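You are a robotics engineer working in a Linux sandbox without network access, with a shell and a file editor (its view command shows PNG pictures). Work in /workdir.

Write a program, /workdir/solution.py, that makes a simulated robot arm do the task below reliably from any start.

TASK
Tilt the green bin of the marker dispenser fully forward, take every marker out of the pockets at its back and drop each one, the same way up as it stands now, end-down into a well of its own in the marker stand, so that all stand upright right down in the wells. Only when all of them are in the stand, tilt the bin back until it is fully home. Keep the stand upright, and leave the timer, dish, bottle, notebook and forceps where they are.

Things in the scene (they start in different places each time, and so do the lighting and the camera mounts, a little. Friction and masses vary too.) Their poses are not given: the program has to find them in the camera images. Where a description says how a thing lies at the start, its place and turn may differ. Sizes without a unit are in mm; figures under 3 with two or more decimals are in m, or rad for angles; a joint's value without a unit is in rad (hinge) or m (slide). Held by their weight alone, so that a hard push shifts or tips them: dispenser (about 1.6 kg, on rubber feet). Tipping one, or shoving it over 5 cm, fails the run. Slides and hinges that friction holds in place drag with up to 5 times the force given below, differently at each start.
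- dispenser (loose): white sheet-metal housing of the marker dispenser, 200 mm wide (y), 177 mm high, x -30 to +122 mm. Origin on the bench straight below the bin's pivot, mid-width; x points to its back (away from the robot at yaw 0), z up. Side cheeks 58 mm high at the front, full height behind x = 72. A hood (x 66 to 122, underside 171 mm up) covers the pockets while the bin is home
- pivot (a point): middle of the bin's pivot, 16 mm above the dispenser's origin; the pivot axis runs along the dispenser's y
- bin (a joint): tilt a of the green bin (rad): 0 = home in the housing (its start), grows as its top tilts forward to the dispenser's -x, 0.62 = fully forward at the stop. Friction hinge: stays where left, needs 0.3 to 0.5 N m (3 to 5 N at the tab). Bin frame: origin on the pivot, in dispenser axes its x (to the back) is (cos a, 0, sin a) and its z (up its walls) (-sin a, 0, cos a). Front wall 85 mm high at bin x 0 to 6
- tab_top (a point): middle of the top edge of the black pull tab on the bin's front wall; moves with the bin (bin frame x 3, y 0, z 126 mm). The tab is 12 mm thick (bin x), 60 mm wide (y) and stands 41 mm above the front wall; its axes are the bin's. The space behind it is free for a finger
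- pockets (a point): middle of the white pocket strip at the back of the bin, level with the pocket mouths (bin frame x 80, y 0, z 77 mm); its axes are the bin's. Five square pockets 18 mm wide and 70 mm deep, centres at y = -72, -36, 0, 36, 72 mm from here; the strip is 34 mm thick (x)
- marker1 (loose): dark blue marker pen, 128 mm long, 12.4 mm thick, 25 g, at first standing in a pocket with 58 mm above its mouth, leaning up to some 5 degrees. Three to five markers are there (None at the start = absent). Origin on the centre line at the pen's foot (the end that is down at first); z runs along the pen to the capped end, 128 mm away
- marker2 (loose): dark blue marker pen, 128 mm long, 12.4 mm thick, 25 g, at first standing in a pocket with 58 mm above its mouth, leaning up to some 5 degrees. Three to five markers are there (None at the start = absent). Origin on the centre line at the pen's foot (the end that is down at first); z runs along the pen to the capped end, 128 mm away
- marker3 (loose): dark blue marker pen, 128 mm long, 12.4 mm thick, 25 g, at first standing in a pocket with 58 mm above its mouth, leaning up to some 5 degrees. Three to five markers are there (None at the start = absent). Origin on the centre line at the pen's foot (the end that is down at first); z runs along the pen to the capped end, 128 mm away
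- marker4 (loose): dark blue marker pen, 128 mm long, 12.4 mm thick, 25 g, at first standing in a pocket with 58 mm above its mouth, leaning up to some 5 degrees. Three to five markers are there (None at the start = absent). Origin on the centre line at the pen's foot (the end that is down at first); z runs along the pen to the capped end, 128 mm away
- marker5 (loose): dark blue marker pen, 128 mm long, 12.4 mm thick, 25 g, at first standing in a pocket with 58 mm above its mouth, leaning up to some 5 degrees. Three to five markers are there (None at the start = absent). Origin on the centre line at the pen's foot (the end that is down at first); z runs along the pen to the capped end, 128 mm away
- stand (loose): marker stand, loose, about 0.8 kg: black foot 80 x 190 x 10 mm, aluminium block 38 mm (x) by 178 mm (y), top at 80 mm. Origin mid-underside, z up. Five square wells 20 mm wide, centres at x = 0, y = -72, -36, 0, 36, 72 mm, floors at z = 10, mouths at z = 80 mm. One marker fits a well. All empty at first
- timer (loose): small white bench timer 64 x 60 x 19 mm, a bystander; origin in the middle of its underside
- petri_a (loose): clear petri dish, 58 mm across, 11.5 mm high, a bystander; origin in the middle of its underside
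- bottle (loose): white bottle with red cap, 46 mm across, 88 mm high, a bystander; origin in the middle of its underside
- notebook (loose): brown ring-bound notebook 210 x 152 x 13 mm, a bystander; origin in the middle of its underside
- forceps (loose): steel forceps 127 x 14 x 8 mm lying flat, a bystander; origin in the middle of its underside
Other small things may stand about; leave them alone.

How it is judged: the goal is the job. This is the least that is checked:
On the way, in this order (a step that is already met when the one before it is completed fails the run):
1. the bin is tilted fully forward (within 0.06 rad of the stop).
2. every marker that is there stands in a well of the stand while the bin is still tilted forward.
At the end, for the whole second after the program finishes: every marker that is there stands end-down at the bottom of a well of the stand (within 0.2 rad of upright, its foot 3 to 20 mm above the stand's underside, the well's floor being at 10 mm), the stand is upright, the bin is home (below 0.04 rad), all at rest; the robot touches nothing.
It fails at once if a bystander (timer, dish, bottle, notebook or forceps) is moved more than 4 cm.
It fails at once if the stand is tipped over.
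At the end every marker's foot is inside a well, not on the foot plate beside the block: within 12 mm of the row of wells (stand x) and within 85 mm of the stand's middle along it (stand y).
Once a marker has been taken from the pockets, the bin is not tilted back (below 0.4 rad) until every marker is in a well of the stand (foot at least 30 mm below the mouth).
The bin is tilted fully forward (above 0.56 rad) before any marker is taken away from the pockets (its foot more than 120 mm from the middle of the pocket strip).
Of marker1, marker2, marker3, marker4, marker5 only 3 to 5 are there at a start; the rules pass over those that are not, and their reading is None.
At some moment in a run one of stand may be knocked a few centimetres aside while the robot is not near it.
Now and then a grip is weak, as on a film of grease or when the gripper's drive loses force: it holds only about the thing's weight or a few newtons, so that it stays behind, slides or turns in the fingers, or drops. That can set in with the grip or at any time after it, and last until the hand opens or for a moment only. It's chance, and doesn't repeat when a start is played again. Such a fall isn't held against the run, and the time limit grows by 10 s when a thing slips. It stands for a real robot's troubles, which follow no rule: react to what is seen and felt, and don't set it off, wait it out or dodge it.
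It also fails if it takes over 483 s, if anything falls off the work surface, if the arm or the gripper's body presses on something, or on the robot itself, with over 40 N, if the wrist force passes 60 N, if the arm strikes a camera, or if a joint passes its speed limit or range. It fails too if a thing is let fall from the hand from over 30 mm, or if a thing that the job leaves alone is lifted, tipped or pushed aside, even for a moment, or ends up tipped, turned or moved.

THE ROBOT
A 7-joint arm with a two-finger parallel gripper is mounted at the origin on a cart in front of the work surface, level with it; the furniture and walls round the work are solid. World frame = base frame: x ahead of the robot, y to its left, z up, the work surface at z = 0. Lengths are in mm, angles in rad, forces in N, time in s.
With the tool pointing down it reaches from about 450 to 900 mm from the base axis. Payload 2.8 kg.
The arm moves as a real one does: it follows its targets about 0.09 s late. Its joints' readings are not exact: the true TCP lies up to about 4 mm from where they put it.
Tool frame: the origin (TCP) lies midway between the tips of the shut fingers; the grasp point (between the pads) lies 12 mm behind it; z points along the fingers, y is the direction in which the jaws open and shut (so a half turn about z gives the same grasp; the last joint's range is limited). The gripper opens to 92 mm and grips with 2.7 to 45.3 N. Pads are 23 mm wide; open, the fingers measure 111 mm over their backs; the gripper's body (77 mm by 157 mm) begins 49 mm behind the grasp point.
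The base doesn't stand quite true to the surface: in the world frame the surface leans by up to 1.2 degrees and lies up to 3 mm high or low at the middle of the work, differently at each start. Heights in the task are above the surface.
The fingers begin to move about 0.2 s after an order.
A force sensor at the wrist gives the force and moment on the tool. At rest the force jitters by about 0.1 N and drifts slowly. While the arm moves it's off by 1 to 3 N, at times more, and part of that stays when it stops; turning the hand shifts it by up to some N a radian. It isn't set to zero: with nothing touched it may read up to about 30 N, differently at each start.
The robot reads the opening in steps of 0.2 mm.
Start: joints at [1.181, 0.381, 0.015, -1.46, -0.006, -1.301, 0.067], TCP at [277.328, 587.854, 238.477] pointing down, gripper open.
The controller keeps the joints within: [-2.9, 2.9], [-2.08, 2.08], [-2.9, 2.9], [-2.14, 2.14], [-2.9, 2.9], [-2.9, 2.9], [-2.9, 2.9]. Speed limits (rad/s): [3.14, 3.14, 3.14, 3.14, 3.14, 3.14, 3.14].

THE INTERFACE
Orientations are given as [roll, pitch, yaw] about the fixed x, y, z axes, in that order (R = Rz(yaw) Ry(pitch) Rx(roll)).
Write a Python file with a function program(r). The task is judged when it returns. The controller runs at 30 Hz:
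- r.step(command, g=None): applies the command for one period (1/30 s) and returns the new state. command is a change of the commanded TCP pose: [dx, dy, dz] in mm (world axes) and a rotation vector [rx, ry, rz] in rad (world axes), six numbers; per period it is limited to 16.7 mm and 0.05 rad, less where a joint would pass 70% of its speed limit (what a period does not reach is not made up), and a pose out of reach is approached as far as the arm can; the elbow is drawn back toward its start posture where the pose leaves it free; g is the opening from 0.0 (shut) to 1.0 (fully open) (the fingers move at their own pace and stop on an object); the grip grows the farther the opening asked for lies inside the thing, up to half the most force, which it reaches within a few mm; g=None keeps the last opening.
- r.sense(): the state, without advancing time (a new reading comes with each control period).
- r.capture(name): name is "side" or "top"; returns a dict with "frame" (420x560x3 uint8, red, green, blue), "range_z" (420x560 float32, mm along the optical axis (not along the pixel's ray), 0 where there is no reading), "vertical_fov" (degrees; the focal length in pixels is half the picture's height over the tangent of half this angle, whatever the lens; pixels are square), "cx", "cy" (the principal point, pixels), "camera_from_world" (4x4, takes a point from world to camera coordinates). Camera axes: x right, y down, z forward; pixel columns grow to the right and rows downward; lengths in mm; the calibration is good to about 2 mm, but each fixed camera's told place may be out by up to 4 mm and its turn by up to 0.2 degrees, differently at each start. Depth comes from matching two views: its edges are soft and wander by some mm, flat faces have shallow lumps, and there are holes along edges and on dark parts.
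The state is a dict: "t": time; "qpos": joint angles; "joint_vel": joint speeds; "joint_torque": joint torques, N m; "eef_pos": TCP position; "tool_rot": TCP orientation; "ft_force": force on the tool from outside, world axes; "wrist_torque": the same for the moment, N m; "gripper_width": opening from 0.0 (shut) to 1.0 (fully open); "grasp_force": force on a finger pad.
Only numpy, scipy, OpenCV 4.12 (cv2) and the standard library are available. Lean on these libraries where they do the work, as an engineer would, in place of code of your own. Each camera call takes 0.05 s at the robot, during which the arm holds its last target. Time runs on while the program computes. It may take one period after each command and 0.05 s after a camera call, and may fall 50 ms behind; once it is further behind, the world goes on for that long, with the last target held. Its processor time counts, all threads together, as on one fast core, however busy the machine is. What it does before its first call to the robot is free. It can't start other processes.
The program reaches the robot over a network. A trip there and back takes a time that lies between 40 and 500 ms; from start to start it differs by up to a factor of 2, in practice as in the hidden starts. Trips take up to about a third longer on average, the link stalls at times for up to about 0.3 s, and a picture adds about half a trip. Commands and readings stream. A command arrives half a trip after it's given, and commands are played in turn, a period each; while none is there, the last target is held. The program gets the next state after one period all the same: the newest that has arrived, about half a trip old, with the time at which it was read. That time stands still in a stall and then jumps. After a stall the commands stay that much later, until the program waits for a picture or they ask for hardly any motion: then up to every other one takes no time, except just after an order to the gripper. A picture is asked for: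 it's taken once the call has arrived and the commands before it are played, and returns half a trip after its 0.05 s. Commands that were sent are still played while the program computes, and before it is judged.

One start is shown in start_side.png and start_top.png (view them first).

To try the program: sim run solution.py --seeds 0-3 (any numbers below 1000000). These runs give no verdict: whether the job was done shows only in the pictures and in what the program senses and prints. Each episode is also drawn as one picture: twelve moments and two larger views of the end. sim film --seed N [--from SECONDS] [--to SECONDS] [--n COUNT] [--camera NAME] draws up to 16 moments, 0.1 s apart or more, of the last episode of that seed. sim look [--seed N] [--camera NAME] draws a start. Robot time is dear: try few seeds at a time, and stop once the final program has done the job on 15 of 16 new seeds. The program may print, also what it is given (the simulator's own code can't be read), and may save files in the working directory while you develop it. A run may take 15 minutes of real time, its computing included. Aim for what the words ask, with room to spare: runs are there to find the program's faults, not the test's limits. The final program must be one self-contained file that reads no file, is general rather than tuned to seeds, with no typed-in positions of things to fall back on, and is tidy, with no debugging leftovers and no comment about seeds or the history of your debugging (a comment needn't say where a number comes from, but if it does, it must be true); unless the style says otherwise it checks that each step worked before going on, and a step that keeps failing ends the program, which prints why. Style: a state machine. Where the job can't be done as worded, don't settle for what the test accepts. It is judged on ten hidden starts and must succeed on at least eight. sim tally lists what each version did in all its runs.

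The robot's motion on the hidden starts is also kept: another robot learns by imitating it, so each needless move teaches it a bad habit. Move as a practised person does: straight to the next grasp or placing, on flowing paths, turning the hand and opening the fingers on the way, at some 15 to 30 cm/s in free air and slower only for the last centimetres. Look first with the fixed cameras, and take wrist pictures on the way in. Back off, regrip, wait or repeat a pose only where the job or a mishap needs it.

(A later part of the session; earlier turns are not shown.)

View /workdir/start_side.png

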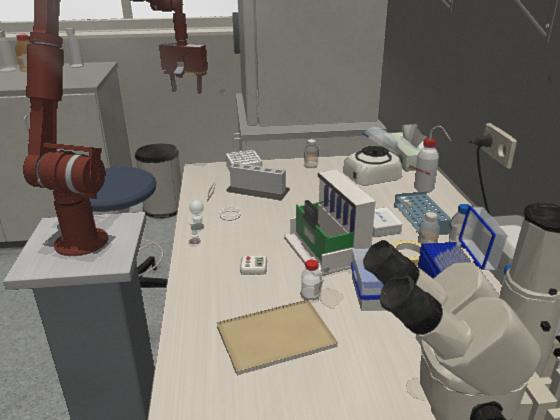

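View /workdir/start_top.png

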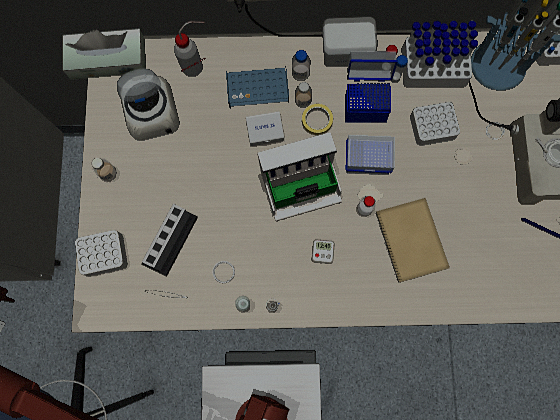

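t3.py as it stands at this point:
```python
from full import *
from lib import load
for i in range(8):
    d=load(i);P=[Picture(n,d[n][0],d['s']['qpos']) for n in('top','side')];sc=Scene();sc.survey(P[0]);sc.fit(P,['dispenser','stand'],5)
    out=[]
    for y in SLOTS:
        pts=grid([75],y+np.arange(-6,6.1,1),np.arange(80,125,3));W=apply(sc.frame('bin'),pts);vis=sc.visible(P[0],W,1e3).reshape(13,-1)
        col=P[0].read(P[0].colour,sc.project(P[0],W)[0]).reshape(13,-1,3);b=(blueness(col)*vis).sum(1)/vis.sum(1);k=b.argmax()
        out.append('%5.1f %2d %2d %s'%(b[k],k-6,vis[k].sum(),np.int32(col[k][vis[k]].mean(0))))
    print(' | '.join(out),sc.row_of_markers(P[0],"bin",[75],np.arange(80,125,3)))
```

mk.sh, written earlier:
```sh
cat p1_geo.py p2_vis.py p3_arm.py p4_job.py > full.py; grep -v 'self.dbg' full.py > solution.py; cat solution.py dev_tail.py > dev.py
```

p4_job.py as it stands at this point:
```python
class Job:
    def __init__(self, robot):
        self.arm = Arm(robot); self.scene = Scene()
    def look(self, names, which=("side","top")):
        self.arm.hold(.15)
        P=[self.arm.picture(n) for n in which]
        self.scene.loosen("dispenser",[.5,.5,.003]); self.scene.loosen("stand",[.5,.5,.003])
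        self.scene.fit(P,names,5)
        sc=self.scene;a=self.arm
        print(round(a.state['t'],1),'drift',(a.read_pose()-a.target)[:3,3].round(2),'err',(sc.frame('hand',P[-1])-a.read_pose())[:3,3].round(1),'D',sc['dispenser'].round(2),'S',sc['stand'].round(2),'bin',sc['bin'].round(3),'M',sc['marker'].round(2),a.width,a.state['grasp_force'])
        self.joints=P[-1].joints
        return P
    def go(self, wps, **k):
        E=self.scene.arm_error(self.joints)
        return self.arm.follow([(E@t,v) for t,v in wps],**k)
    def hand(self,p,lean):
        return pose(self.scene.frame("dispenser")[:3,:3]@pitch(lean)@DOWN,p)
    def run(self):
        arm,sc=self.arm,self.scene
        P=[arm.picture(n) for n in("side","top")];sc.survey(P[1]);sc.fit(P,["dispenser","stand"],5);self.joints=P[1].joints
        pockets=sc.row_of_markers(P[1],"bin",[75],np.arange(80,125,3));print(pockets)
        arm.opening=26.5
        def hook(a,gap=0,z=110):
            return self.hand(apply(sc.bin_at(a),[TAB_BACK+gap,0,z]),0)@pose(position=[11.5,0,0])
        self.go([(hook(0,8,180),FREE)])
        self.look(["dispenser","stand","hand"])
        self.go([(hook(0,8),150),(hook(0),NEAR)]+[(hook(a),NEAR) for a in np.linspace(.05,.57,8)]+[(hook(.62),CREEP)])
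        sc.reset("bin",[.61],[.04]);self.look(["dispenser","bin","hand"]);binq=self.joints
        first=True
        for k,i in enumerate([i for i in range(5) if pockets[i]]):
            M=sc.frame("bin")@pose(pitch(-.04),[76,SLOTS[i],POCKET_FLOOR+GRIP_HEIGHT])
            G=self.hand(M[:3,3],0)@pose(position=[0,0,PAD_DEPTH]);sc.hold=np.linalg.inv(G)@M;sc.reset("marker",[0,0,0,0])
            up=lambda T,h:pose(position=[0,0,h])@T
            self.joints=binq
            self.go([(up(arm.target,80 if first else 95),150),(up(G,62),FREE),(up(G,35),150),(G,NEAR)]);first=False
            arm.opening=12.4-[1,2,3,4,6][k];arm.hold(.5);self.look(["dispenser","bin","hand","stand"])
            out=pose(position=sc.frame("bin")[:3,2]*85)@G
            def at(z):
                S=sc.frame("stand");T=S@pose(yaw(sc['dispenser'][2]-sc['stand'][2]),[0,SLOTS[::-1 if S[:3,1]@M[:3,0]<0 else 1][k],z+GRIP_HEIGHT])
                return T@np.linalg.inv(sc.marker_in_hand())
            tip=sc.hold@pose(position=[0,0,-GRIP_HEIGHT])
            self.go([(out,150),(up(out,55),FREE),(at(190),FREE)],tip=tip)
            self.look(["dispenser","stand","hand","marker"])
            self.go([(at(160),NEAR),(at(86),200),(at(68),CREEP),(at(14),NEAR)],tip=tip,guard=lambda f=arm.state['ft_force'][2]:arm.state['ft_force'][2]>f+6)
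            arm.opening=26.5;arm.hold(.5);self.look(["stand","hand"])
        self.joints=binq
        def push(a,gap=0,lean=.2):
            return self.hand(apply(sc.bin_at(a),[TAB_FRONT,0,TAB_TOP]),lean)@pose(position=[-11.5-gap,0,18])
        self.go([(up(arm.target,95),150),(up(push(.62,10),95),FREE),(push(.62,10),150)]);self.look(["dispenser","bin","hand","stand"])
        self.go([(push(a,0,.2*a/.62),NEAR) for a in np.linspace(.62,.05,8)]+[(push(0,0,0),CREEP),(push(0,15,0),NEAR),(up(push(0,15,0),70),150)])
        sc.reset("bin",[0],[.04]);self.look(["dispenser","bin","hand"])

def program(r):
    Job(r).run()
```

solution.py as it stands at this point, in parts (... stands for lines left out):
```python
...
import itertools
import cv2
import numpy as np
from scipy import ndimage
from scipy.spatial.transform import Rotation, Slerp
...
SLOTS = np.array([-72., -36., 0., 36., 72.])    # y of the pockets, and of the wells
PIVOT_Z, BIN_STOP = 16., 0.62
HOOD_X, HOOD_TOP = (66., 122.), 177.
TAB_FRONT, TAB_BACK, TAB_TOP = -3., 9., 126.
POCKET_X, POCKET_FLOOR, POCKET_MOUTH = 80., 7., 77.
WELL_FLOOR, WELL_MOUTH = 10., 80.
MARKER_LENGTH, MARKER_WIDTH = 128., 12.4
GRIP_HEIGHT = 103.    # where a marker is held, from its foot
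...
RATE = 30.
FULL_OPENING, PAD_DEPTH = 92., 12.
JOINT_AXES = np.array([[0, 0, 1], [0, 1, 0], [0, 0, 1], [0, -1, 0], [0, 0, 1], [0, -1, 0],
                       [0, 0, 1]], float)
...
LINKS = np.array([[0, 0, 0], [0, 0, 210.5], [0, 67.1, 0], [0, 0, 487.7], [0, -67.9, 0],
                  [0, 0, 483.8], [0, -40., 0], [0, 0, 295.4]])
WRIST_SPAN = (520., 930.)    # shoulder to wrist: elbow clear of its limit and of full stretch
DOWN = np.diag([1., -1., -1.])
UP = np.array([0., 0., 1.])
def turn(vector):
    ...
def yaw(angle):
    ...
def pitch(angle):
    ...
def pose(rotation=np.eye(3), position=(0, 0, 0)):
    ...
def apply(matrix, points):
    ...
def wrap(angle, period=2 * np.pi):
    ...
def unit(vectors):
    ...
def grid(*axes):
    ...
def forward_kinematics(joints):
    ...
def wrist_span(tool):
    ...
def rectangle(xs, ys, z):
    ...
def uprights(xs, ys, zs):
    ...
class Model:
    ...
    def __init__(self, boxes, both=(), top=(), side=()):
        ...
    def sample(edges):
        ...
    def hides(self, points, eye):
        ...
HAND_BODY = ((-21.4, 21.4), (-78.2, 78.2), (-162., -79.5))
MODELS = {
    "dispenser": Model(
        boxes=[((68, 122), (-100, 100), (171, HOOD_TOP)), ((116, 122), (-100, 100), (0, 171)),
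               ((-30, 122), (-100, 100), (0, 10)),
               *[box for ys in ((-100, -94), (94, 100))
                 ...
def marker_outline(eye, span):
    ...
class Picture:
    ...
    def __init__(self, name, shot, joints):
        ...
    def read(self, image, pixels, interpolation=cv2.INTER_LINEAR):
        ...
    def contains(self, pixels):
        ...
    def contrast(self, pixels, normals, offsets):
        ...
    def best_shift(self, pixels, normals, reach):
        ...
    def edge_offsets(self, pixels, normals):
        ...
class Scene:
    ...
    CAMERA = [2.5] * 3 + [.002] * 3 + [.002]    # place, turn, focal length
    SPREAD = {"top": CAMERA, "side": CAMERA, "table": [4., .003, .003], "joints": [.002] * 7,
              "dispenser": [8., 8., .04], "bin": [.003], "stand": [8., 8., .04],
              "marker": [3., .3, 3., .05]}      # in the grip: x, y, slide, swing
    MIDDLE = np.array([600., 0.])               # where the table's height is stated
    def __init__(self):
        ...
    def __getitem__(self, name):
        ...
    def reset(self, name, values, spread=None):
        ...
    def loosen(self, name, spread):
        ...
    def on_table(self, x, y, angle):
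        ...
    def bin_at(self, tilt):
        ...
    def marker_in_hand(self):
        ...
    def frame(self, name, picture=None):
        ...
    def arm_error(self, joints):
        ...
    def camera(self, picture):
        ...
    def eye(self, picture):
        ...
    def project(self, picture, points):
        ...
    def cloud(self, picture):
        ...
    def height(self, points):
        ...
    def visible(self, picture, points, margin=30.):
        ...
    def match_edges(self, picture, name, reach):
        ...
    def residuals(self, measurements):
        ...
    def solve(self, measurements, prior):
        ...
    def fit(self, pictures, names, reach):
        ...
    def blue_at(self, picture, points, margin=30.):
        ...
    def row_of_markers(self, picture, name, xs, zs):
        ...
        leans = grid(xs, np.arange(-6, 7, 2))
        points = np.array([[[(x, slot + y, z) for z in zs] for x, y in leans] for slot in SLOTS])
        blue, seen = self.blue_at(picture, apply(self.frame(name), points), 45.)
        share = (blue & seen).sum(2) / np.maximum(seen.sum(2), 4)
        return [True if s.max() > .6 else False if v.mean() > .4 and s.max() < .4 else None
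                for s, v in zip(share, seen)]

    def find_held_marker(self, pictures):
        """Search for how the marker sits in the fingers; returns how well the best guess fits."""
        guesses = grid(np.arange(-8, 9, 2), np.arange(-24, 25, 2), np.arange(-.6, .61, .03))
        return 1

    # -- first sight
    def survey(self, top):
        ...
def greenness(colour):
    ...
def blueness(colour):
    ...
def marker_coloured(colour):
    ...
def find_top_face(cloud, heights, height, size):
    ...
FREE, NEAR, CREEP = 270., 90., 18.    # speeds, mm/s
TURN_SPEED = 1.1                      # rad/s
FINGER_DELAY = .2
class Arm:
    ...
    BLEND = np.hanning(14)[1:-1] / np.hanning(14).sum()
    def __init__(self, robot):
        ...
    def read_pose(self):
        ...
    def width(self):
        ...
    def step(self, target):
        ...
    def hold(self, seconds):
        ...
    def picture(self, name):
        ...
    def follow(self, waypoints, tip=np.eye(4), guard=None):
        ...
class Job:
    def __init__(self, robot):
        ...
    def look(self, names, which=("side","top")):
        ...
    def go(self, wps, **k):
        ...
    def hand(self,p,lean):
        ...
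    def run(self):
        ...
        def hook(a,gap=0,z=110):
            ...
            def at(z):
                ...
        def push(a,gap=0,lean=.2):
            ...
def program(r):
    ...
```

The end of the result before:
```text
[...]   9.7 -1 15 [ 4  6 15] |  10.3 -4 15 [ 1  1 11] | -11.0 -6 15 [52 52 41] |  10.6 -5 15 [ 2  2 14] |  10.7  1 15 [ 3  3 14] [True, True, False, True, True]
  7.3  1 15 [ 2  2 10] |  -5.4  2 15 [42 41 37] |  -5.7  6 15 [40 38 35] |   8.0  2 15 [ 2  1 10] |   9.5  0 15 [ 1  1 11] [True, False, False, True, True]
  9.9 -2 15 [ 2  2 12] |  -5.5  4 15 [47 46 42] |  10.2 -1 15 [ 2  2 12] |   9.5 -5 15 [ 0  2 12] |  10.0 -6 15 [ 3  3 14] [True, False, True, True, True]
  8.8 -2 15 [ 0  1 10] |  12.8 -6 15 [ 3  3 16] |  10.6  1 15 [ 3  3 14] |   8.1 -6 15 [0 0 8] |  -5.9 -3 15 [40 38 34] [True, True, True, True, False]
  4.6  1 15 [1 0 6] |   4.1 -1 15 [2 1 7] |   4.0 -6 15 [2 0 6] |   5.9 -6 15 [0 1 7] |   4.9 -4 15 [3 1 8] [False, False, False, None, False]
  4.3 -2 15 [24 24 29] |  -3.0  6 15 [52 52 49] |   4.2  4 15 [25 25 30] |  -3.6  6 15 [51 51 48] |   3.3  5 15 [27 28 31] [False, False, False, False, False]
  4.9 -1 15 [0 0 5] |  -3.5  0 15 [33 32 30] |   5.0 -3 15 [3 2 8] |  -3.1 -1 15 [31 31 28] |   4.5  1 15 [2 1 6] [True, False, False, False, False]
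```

```bash
cd /workdir; python3 - <<'E'
s=open('p2_vis.py').read()
s=s.replace('''    def find_held_marker''','''    def markers_under_hood(self, top):
        """Which pockets hold a marker. In the hood's shade they show as the darkest patches."""
        points = apply(self.frame("bin"), grid(SLOTS, np.arange(-6, 7), np.arange(80, 125, 3)) @
                       [[0, 1, 0], [0, 1, 0], [0, 0, 1]] + [POCKET_X - 5, 0, 0])
        seen = self.visible(top, points, np.inf).reshape(len(SLOTS), 13, -1)
        colour = top.read(top.colour, self.project(top, points)[0]).reshape(*seen.shape, 3)
        shade = colour[..., :2].mean(-1) - blueness(colour)
        shade = ((shade * seen).sum(2) / np.maximum(seen.sum(2), 1)).min(1)
        return shade < np.sort(shade)[1] + 16

    def find_held_marker''')
open('p2_vis.py','w').write(s)
s=open('p4_job.py').read()
s=s.replace('sc.row_of_markers(P[1],"bin",[75],np.arange(80,125,3))','sc.markers_under_hood(P[1])')
open('p4_job.py','w').write(s)
E
sh mk.sh; sed -i 's/sc.row_of_markers.*/sc.markers_under_hood(P[0]))/' t3.py; python3 t3.py | cut -c140-; sim run dev.py --seeds 0
```

```text
ue  True False]
se  True  True]
se  True  True]
ue  True  True]
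 True False]

ue False  True]
 True]
seed 0: ran (57.2 s, 0.84 s of it while the program computed)
  peaks (forces smoothed over 0.04 s; joint_speed as a share of its limit): {'wrist_N': 14.57, 'joint_speed': 0.26}
  printed:
    [False  True  True  True False]
    5.6 drift [ 2.71 -2.27  0.15] err [ 0.4 -0.1  0.1] D [ 5.0084e+02 -4.8910e+01 -3.9000e-01] S [500.07 252.55   1.47] bin [0.] M [0. 0. 0. 0.] 26.496964402708016 0.0
    9.0 drift [10.4  -9.23  6.29] err [0.7 0.  0.4] D [ 5.0119e+02 -4.9070e+01 -4.0000e-01] S [499.83 252.38   1.47] bin [0.781] M [0. 0. 0. 0.] 26.496964402708016 4.699114009781624
    12.6 drift [ 2.84 -2.19  0.24] err [0.9 0.3 0.4] D [ 5.0108e+02 -4.8670e+01 -4.0000e-01] S [500.   252.77   1.47] bin [0.781] M [0. 0. 0. 0.] 11.355841886874865 0.0
    16.5 drift [ 2.82 -2.32  0.25] err [ 0.7 -1.4  0. ] D [ 4.9928e+02 -5.0200e+01 -4.0000e-01] S [498.56 249.91   1.47] bin [0.774] M [-1.96 -0.01 -0.04 -0.04] 11.355841886874865 0.0
    21.2 drift [ 2.79 -2.2   0.21] err [ 0.7 -1.7  0.2] D [ 4.99e+02 -5.04e+01 -4.00e-01] S [498.31 249.75   1.47] bin [0.774] M [-2.05 -0.01 -0.04 -0.04] 26.496964402708016 0.0
    26.0 drift [ 2.85 -2.21  0.21] err [-0.3 -1.8  0.4] D [ 4.9173e+02 -4.7200e+01 -4.1000e-01] S [498.4  249.88   1.47] bin [0.772] M [0. 0. 0. 0.] 10.409521729635292 0.0
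    30.0 drift [ 2.83 -2.27  0.21] err [ 0.5 -1.9  0.1] D [ 4.9047e+02 -4.6780e+01 -4.0000e-01] S [498.32 249.7    1.47] bin [0.77] M [0. 0. 0. 0.] 10.409521729635292 0.0
    34.8 drift [ 2.75 -2.21 -0.06] err [ 0.7 -2.   0. ] D [ 4.9056e+02 -4.6940e+01 -4.0000e-01] S [498.47 249.54   1.47] bin [0.769] M [0. 0. 0. 0.] 26.496964402708016 0.0
    39.2 drift [ 2.43 -2.22 -0.08] err [-0.2 -2.   0.2] D [ 4.8997e+02 -4.6720e+01 -4.0000e-01] S [498.44 249.72   1.47] bin [0.776] M [0. 0. 0. 0.] 9.46320157239572 0.0
    42.9 drift [ 2.81 -2.43  0.28] err [ 0.4 -2.1  0.2] D [ 4.8997e+02 -4.6640e+01 -4.0000e-01] S [498.33 249.79   1.47] bin [0.775] M [0. 0. 0. 0.] 9.46320157239572 0.0
    47.6 drift [ 2.75 -2.2  -0.08] err [ 0.6 -2.2  0.2] D [ 4.9002e+02 -4.6750e+01 -4.0000e-01] S [498.46 249.58   1.47] bin [0.775] M [0. 0. 0. 0.] 26.496964402708016 0.0
    51.8 drift [ 2.81 -2.03  0.22] err [-0.3 -1.8  0.4] D [ 4.898e+02 -4.714e+01 -4.000e-01] S [501.95 244.75   1.46] bin [0.774] M [0. 0. 0. 0.] 26.496964402708016 0.0
    55.6 drift [ 2.81 -2.29  0.39] err [-0.5 -1.9  0.4] D [ 4.8759e+02 -4.8080e+01 -4.0000e-01] S [501.92 244.69   1.46] bin [0.178] M [0. 0. 0. 0.] 26.496964402708016 0.0
    saved data/r1402.pkl
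seed 0 drawn, picture: /workdir/pics/film_10_0.png
1 run
```

View /workdir/pics/film_10_0.png

```bash
cd /workdir; cat > lg.py <<'E'
import sys,pickle,numpy as np
np.set_printoptions(precision=2,suppress=True,linewidth=200)
rec=pickle.load(open(f'data/r{sys.argv[1]}.pkl','rb'));a,b,k=float(sys.argv[2]),float(sys.argv[3]),int(sys.argv[4])
L=rec['log'];p=L[0][0]['eef_pos']+np.cumsum([l[1][:3] for l in L],0);f0=L[0][0]['ft_force']
for i in range(0,len(L),k):
    s=L[i][0]
    if a<=s['t']<=b: print('%.2f'%s['t'],p[i].round(1),s['eef_pos'].round(1),(s['ft_force']-f0).round(1),'g%.1f w%.1f f%.1f'%(L[i][2]*92,s['gripper_width']*92,s['grasp_force']),s['qpos'][3].round(2))
E
python3 lg.py 1402 0 21 4
```

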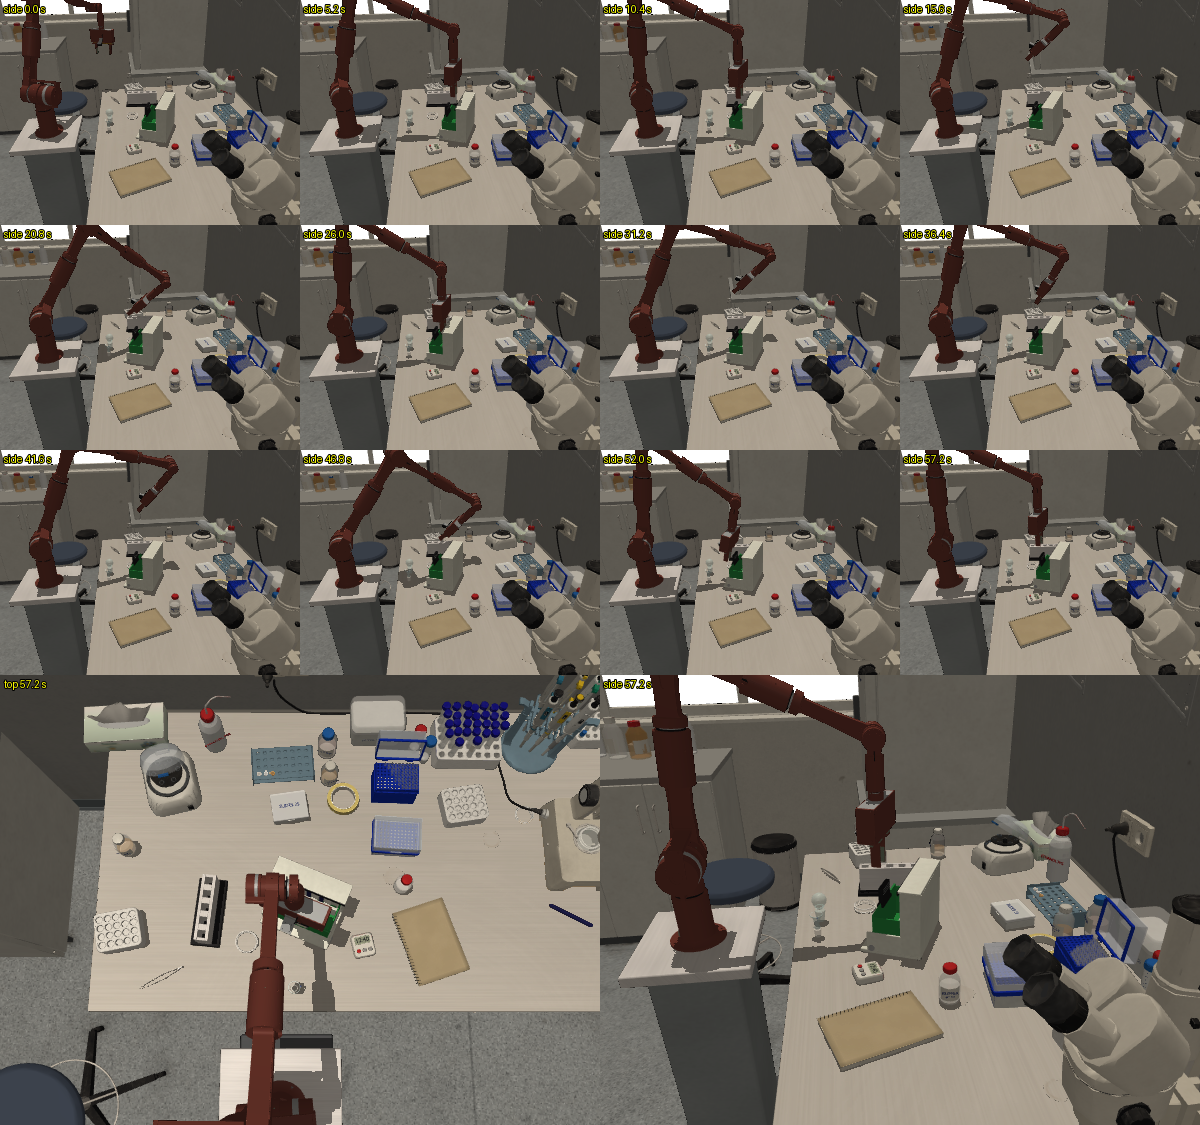

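```text
1.18 [274.6 590.  238.3] [274.5 590.1 238.3] [0. 0. 0.] g26.5 w92.0 f0.0 -1.46
1.30 [276.9 584.  237.9] [274.5 590.1 238.3] [0.  0.2 0.1] g26.5 w92.0 f0.0 -1.46
1.45 [286.2 560.4 236.4] [274.5 590.1 238.3] [-0.1  0.3  0.2] g26.5 w92.0 f0.0 -1.46
1.59 [299.1 527.3 234.4] [274.5 590.1 238.3] [0.  0.2 0.2] g26.5 w92.0 f0.0 -1.46
1.72 [312.2 493.9 232.3] [274.5 590.1 238.7] [ 0.   0.9 -0.1] g26.5 w92.0 f0.0 -1.46
1.84 [325.3 460.4 230.2] [278.1 582.6 239.2] [-0.5  1.4  0.1] g26.5 w74.1 f0.0 -1.47
1.97 [338.3 426.9 228.1] [288.1 558.6 237.5] [ 0.7  0.2 -0.1] g26.5 w42.9 f0.0 -1.52
2.10 [351.4 393.5 226. ] [301.9 525.5 235.9] [-0.2  0.4  0.8] g26.5 w27.6 f0.0 -1.57
2.25 [364.5 360.  223.9] [317.  487.7 233.8] [0.5 0.4 0.9] g26.5 w26.5 f0.0 -1.63
2.35 [377.6 326.5 221.8] [327.  462.6 232.2] [ 0.4  0.3 -0.2] g26.5 w26.5 f0.0 -1.67
2.52 [390.7 293.  219.7] [343.5 420.7 229.7] [-0.2  0.  -0.2] g26.5 w26.5 f0.0 -1.72
2.65 [403.8 259.6 217.6] [356.7 386.6 227.1] [0.9 0.2 0.1] g26.5 w26.5 f0.0 -1.76
2.76 [416.9 226.1 215.5] [367.4 358.8 224.9] [ 1.5  1.4 -0.9] g26.5 w26.5 f0.0 -1.79
2.92 [430.  192.6 213.4] [383.  318.6 222. ] [ 1.7  0.2 -0.2] g26.5 w26.5 f0.0 -1.82
3.05 [443.1 159.2 211.3] [396.1 284.9 219.7] [ 0.7 -1.   0.9] g26.5 w26.5 f0.0 -1.84
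3.17 [456.2 125.7 209.2] [408.4 253.5 217.7] [ 0.4 -0.3 -0.6] g26.5 w26.5 f0.0 -1.86
3.31 [469.2  92.2 207.1] [421.4 220.  215.6] [ 1.8 -1.2 -0.1] g26.5 w26.5 f0.0 -1.87
3.42 [482.3  58.8 205. ] [432.7 190.7 214.3] [ 0.4 -0.4  0.6] g26.5 w26.5 f0.0 -1.87
3.59 [495.4  25.3 202.9] [448.1 148.5 211.6] [0.7 0.  0.1] g26.5 w26.5 f0.0 -1.87
3.73 [508.5  -8.2 200.8] [459.8 114.6 208.5] [-0.  -0.7  0.3] g26.5 w26.5 f0.0 -1.86
3.85 [521.1 -40.5 198.8] [472.2  83.5 206.5] [ 1.9 -0.9  0.4] g26.5 w26.5 f0.0 -1.85
3.97 [528.9 -60.4 197.5] [483.6  54.4 204.7] [ 0.9 -0.8 -0.4] g26.5 w26.5 f0.0 -1.84
4.12 [530.4 -64.  197.3] [499.1  14.9 202.3] [ 1.1 -2.2 -0.2] g26.5 w26.5 f0.0 -1.81
4.26 [530.4 -64.1 197.3] [512.5 -18.4 200.2] [ 1.5 -2.   0.8] g26.5 w26.5 f0.0 -1.78
5.72 [530.3 -64.  196.5] [533.1 -66.4 197.4] [ 1.1 -1.4  0.2] g26.5 w26.5 f0.0 -1.73
5.87 [529.9 -63.7 188. ] [533.  -66.4 197.4] [ 1.1 -1.3  0.2] g26.5 w26.5 f0.0 -1.73
5.99 [529.  -63.  169.9] [533.  -66.4 197.4] [ 1.1 -1.1 -0.1] g26.5 w26.5 f0.0 -1.73
6.13 [528.  -62.2 149.9] [533.5 -66.2 197.6] [ 0.9 -1.3 -0. ] g26.5 w26.5 f0.0 -1.73
6.27 [525.4 -60.8 133.2] [534.7 -66.1 194.8] [ 0.8 -1.7  0.3] g26.5 w26.5 f0.0 -1.73
6.39 [517.6 -57.4 127. ] [533.4 -65.8 182.4] [ 1.2 -1.6 -0.5] g26.5 w26.5 f0.0 -1.75
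6.53 [506.7 -52.9 126.6] [531.3 -65.2 164.1] [ 0.3 -2.   0.5] g26.5 w26.5 f0.0 -1.78
6.66 [495.7 -48.3 125.5] [530.9 -64.4 145.3] [ 2.3 -1.1  0.1] g26.5 w26.5 f0.0 -1.8
6.80 [484.9 -43.8 123.1] [525.7 -62.  130.1] [ 1.1 -1.7  0.1] g26.5 w26.5 f0.0 -1.83
6.92 [474.4 -39.4 119.5] [518.2 -59.4 125.8] [ 6.8 -3.2 -4.4] g26.5 w26.5 f2.9 -1.86
7.03 [465.8 -35.8 115.6] [510.3 -58.  125.9] [ 6.  -3.7 -2.8] g26.5 w26.5 f2.4 -1.88
7.18 [461.7 -34.  113.3] [498.7 -53.6 125.9] [ 6.3 -2.8  0.8] g26.5 w26.5 f2.9 -1.91
7.33 [459.8 -33.3 112.2] [490.1 -50.1 125.8] [ 9.1 -4.7  7.4] g26.5 w26.5 f4.2 -1.93
7.47 [459.  -32.9 111.7] [483.5 -47.4 125.5] [11.3 -4.8 10.8] g26.5 w26.5 f5.4 -1.96
7.58 [458.9 -32.9 111.7] [476.4 -44.8 122.3] [10.1 -4.5  8.8] g26.5 w26.5 f4.6 -1.98
7.73 [458.9 -32.9 111.7] [469.8 -42.4 118.1] [ 8.6 -4.2  8.2] g26.5 w26.5 f4.2 -1.99
9.18 [458.9 -32.9 113.6] [469.3 -42.1 117.9] [ 9.6 -5.3  9.3] g26.5 w26.5 f4.7 -1.99
9.31 [458.8 -32.9 125. ] [469.3 -42.1 117.9] [ 9.7 -5.4  9.2] g26.5 w26.5 f4.7 -1.99
9.43 [458.6 -32.9 144.2] [469.3 -42.2 117.9] [ 9.7 -5.2  9.2] g26.5 w26.5 f4.7 -1.99
9.57 [458.4 -32.9 164.2] [469.3 -42.1 117.9] [10.7 -5.3  7.7] g26.5 w26.5 f4.9 -1.99
9.72 [458.9 -36.5 182.6] [464.  -39.7 118.4] [ 3.2 -4.3 -4.3] g26.5 w26.5 f1.9 -2.0
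9.85 [461.8 -55.  192.5] [459.5 -36.3 126.4] [ 3.9 -2.6 -3.4] g26.5 w26.5 f1.7 -1.99
9.97 [464.6 -72.4 186.4] [459.7 -35.4 144.7] [ 2.1 -1.6 -0.6] g26.5 w26.5 f0.0 -1.98
10.12 [465.  -75.1 170.6] [458.4 -32.9 166. ] [ 2.  -0.1 -0.7] g26.5 w26.5 f0.0 -1.95
10.22 [465.  -75.1 157. ] [459.7 -36.  180.8] [0.1 0.4 0.6] g26.5 w26.5 f0.0 -1.93
10.38 [465.  -75.1 145.2] [464.  -57.3 192.4] [ 1.1 -1.7  0.7] g26.5 w26.5 f0.0 -1.91
10.51 [465.  -75.1 137.1] [466.7 -76.9 186.3] [ 1.1 -2.5  1.2] g26.5 w26.5 f0.0 -1.9
10.65 [465.  -75.1 135.2] [468.7 -77.1 169.8] [ 1.6 -1.7  0.6] g26.5 w26.5 f0.0 -1.92
10.75 [465.  -75.1 135.1] [468.5 -76.  159. ] [ 0.8 -2.   0.6] g11.4 w26.5 f0.0 -1.93
10.92 [465.  -75.1 135.1] [468.1 -76.6 143.9] [ 1.7 -1.5 -0.2] g11.4 w26.5 f0.0 -1.95
11.05 [465.  -75.1 135.1] [467.8 -77.  136.8] [ 1.5 -1.2 -0. ] g11.4 w26.5 f0.0 -1.96
11.17 [465.  -75.1 135.1] [467.9 -77.2 135.5] [ 0.7 -1.3  0. ] g11.4 w26.5 f0.0 -1.96
11.30 [465.  -75.1 135.1] [467.9 -77.3 135.2] [ 0.9 -1.4  0.1] g11.4 w26.5 f0.0 -1.96
12.76 [463.8 -74.6 136.5] [467.8 -77.3 135.3] [ 1.2 -1.3  0.2] g11.4 w11.4 f0.0 -1.96
12.92 [456.4 -71.6 144.6] [467.8 -77.3 135.3] [ 1.1 -1.3  0. ] g11.4 w11.4 f0.0 -1.96
13.03 [443.9 -66.6 158.4] [467.8 -77.3 135.3] [ 1.2 -1.2  0.2] g11.4 w11.4 f0.0 -1.96
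13.18 [431.  -61.4 172.7] [467.6 -77.3 135.6] [ 1.2 -1.2  0. ] g11.4 w11.4 f0.0 -1.96
13.32 [418.5 -56.4 187.8] [463.  -76.7 140.1] [ 1.4 -1.7  0. ] g11.4 w11.4 f0.0 -1.96
13.43 [411.1 -53.3 211.4] [455.1 -74.4 148.8] [ 1.4 -1.3  0.5] g11.4 w11.4 f0.0 -1.97
13.57 [409.8 -47.2 240.4] [441.7 -65.7 164.9] [ 1.5 -0.6 -0.3] g11.4 w11.4 f0.0 -1.99
13.71 [409.5 -24.1 255.9] [429.  -61.6 177.7] [ 0.8 -1.3 -0.3] g11.4 w11.4 f0.0 -2.0
13.84 [409.5   8.7 262.5] [418.1 -57.8 194.2] [ 1.3 -1.7  0.4] g11.4 w11.4 f0.0 -2.01
13.98 [409.9  41.8 268. ] [409.2 -55.1 220.7] [-0.1 -1.1  2. ] g11.4 w11.4 f0.0 -1.98
14.09 [410.8  74.7 273. ] [408.8 -52.8 240.1] [-0.  -3.   1.1] g11.4 w11.4 f0.0 -1.95
14.22 [411.9 107.5 277.4] [409.8 -31.1 255.3] [ 2.1 -2.1  0.3] g11.4 w11.4 f0.0 -1.9
14.38 [413.4 140.2 281.2] [410.2   7.6 263.6] [ 1.3 -2.5  0.5] g11.4 w11.4 f0.0 -1.85
14.52 [415.2 172.7 284.3] [411.   45.5 269.4] [ 1.3 -0.5  0.4] g11.4 w11.4 f0.0 -1.79
14.64 [417.1 205.2 286.7] [411.9  76.5 274. ] [ 1.  -1.7 -0.6] g11.4 w11.4 f0.0 -1.75
14.78 [419.1 236.5 288.4] [413.3 111.3 278.6] [ 0.9 -1.2  0.6] g11.4 w11.4 f0.0 -1.7
14.92 [420.4 255.8 289.1] [415.  143.7 282.2] [ 0.7 -1.9 -1.3] g11.4 w11.4 f0.0 -1.65
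15.03 [420.7 259.3 289.2] [416.7 169.  284.5] [ 0.2 -1.9 -1.1] g11.4 w11.4 f0.0 -1.61
15.18 [420.7 259.3 289.2] [419.2 207.7 287.2] [ 0.8 -0.2 -0.7] g11.4 w11.4 f0.0 -1.56
16.65 [420.7 259.3 288.7] [423.5 257.  289.4] [ 0.5 -0.9 -0.8] g11.4 w11.4 f0.0 -1.49
16.78 [420.5 259.  283.7] [423.5 257.  289.4] [ 0.5 -1.  -0.8] g11.4 w11.4 f0.0 -1.49
16.87 [420.2 258.5 273. ] [423.5 257.  289.4] [ 0.6 -0.8 -1. ] g11.4 w11.4 f0.0 -1.49
17.04 [419.9 258.1 258.9] [423.6 257.2 289.4] [ 0.3 -1.1 -0.4] g11.4 w11.4 f0.0 -1.49
17.18 [419.8 258.2 237.1] [424.4 257.7 288.7] [ 0.7 -0.8 -0.3] g11.4 w11.4 f0.0 -1.49
17.31 [419.7 258.5 210.9] [424.2 257.3 281.3] [-0.3 -1.  -0.7] g11.4 w11.4 f0.0 -1.5
17.45 [419.7 258.7 190.4] [423.4 256.3 267.9] [ 0.2 -1.2 -1.2] g11.4 w11.4 f0.0 -1.51
17.58 [419.7 258.8 182.8] [423.1 256.  250.4] [ 0.6 -0.7 -0.9] g11.4 w11.4 f0.0 -1.53
17.69 [419.7 258.9 180.2] [422.8 256.1 230.9] [-0.3 -0.6 -0.8] g11.4 w11.4 f0.0 -1.55
17.82 [419.7 258.9 177.8] [422.5 256.4 206.9] [ 0.6 -1.4 -1.1] g11.4 w11.4 f0.0 -1.57
17.98 [419.7 258.9 175.4] [422.3 256.5 186.2] [-0.1 -0.6 -1.3] g11.4 w11.4 f0.0 -1.59
18.12 [419.7 259.  173. ] [422.5 256.7 181.9] [ 0.7 -0.8 -1. ] g11.4 w11.4 f0.0 -1.59
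18.24 [419.7 259.  170.6] [422.6 256.7 179.7] [ 0.1 -1.4 -1.2] g11.4 w11.4 f0.0 -1.59
18.36 [419.7 259.  167.5] [422.6 256.7 177.7] [ 0.5 -1.2 -0.5] g11.4 w11.4 f0.0 -1.6
18.52 [419.7 259.1 160.1] [422.5 256.7 174.7] [ 0.5 -1.1 -0.7] g11.4 w11.4 f0.0 -1.6
18.64 [419.7 259.3 148.7] [422.5 256.8 172.4] [ 0.1 -0.8 -0.8] g11.4 w11.4 f0.0 -1.6
18.77 [419.6 259.4 136.7] [422.5 256.8 169.9] [ 0.5 -1.  -0.7] g11.4 w11.4 f0.0 -1.6
18.89 [419.6 259.5 124.8] [422.6 256.9 166.8] [ 1.  -1.  -0.4] g11.4 w11.4 f0.0 -1.61
19.05 [419.6 259.7 115.8] [422.5 257.  156.9] [ 0.7 -1.3 -0.7] g11.4 w11.4 f0.0 -1.61
19.18 [419.6 259.7 113.2] [422.4 257.  145.8] [ 0.1 -0.6 -0.6] g11.4 w11.4 f0.0 -1.62
19.30 [419.6 259.7 113.1] [422.4 257.2 134.6] [-0.3 -1.  -0.8] g26.5 w11.4 f0.0 -1.63
19.43 [419.6 259.7 113.1] [422.3 257.3 123.7] [ 0.6 -0.8 -1.2] g26.5 w11.4 f0.0 -1.63
19.57 [419.6 259.7 113.1] [422.3 257.4 115. ] [ 0.9 -0.9 -1. ] g26.5 w11.4 f0.0 -1.64
19.71 [419.6 259.7 113.1] [422.4 257.5 113.4] [ 0.4 -0.9 -0.4] g26.5 w11.4 f0.0 -1.64
19.80 [419.6 259.7 113.1] [422.4 257.5 113.2] [ 0.5 -0.6 -0.6] g26.5 w11.4 f0.0 -1.64
```

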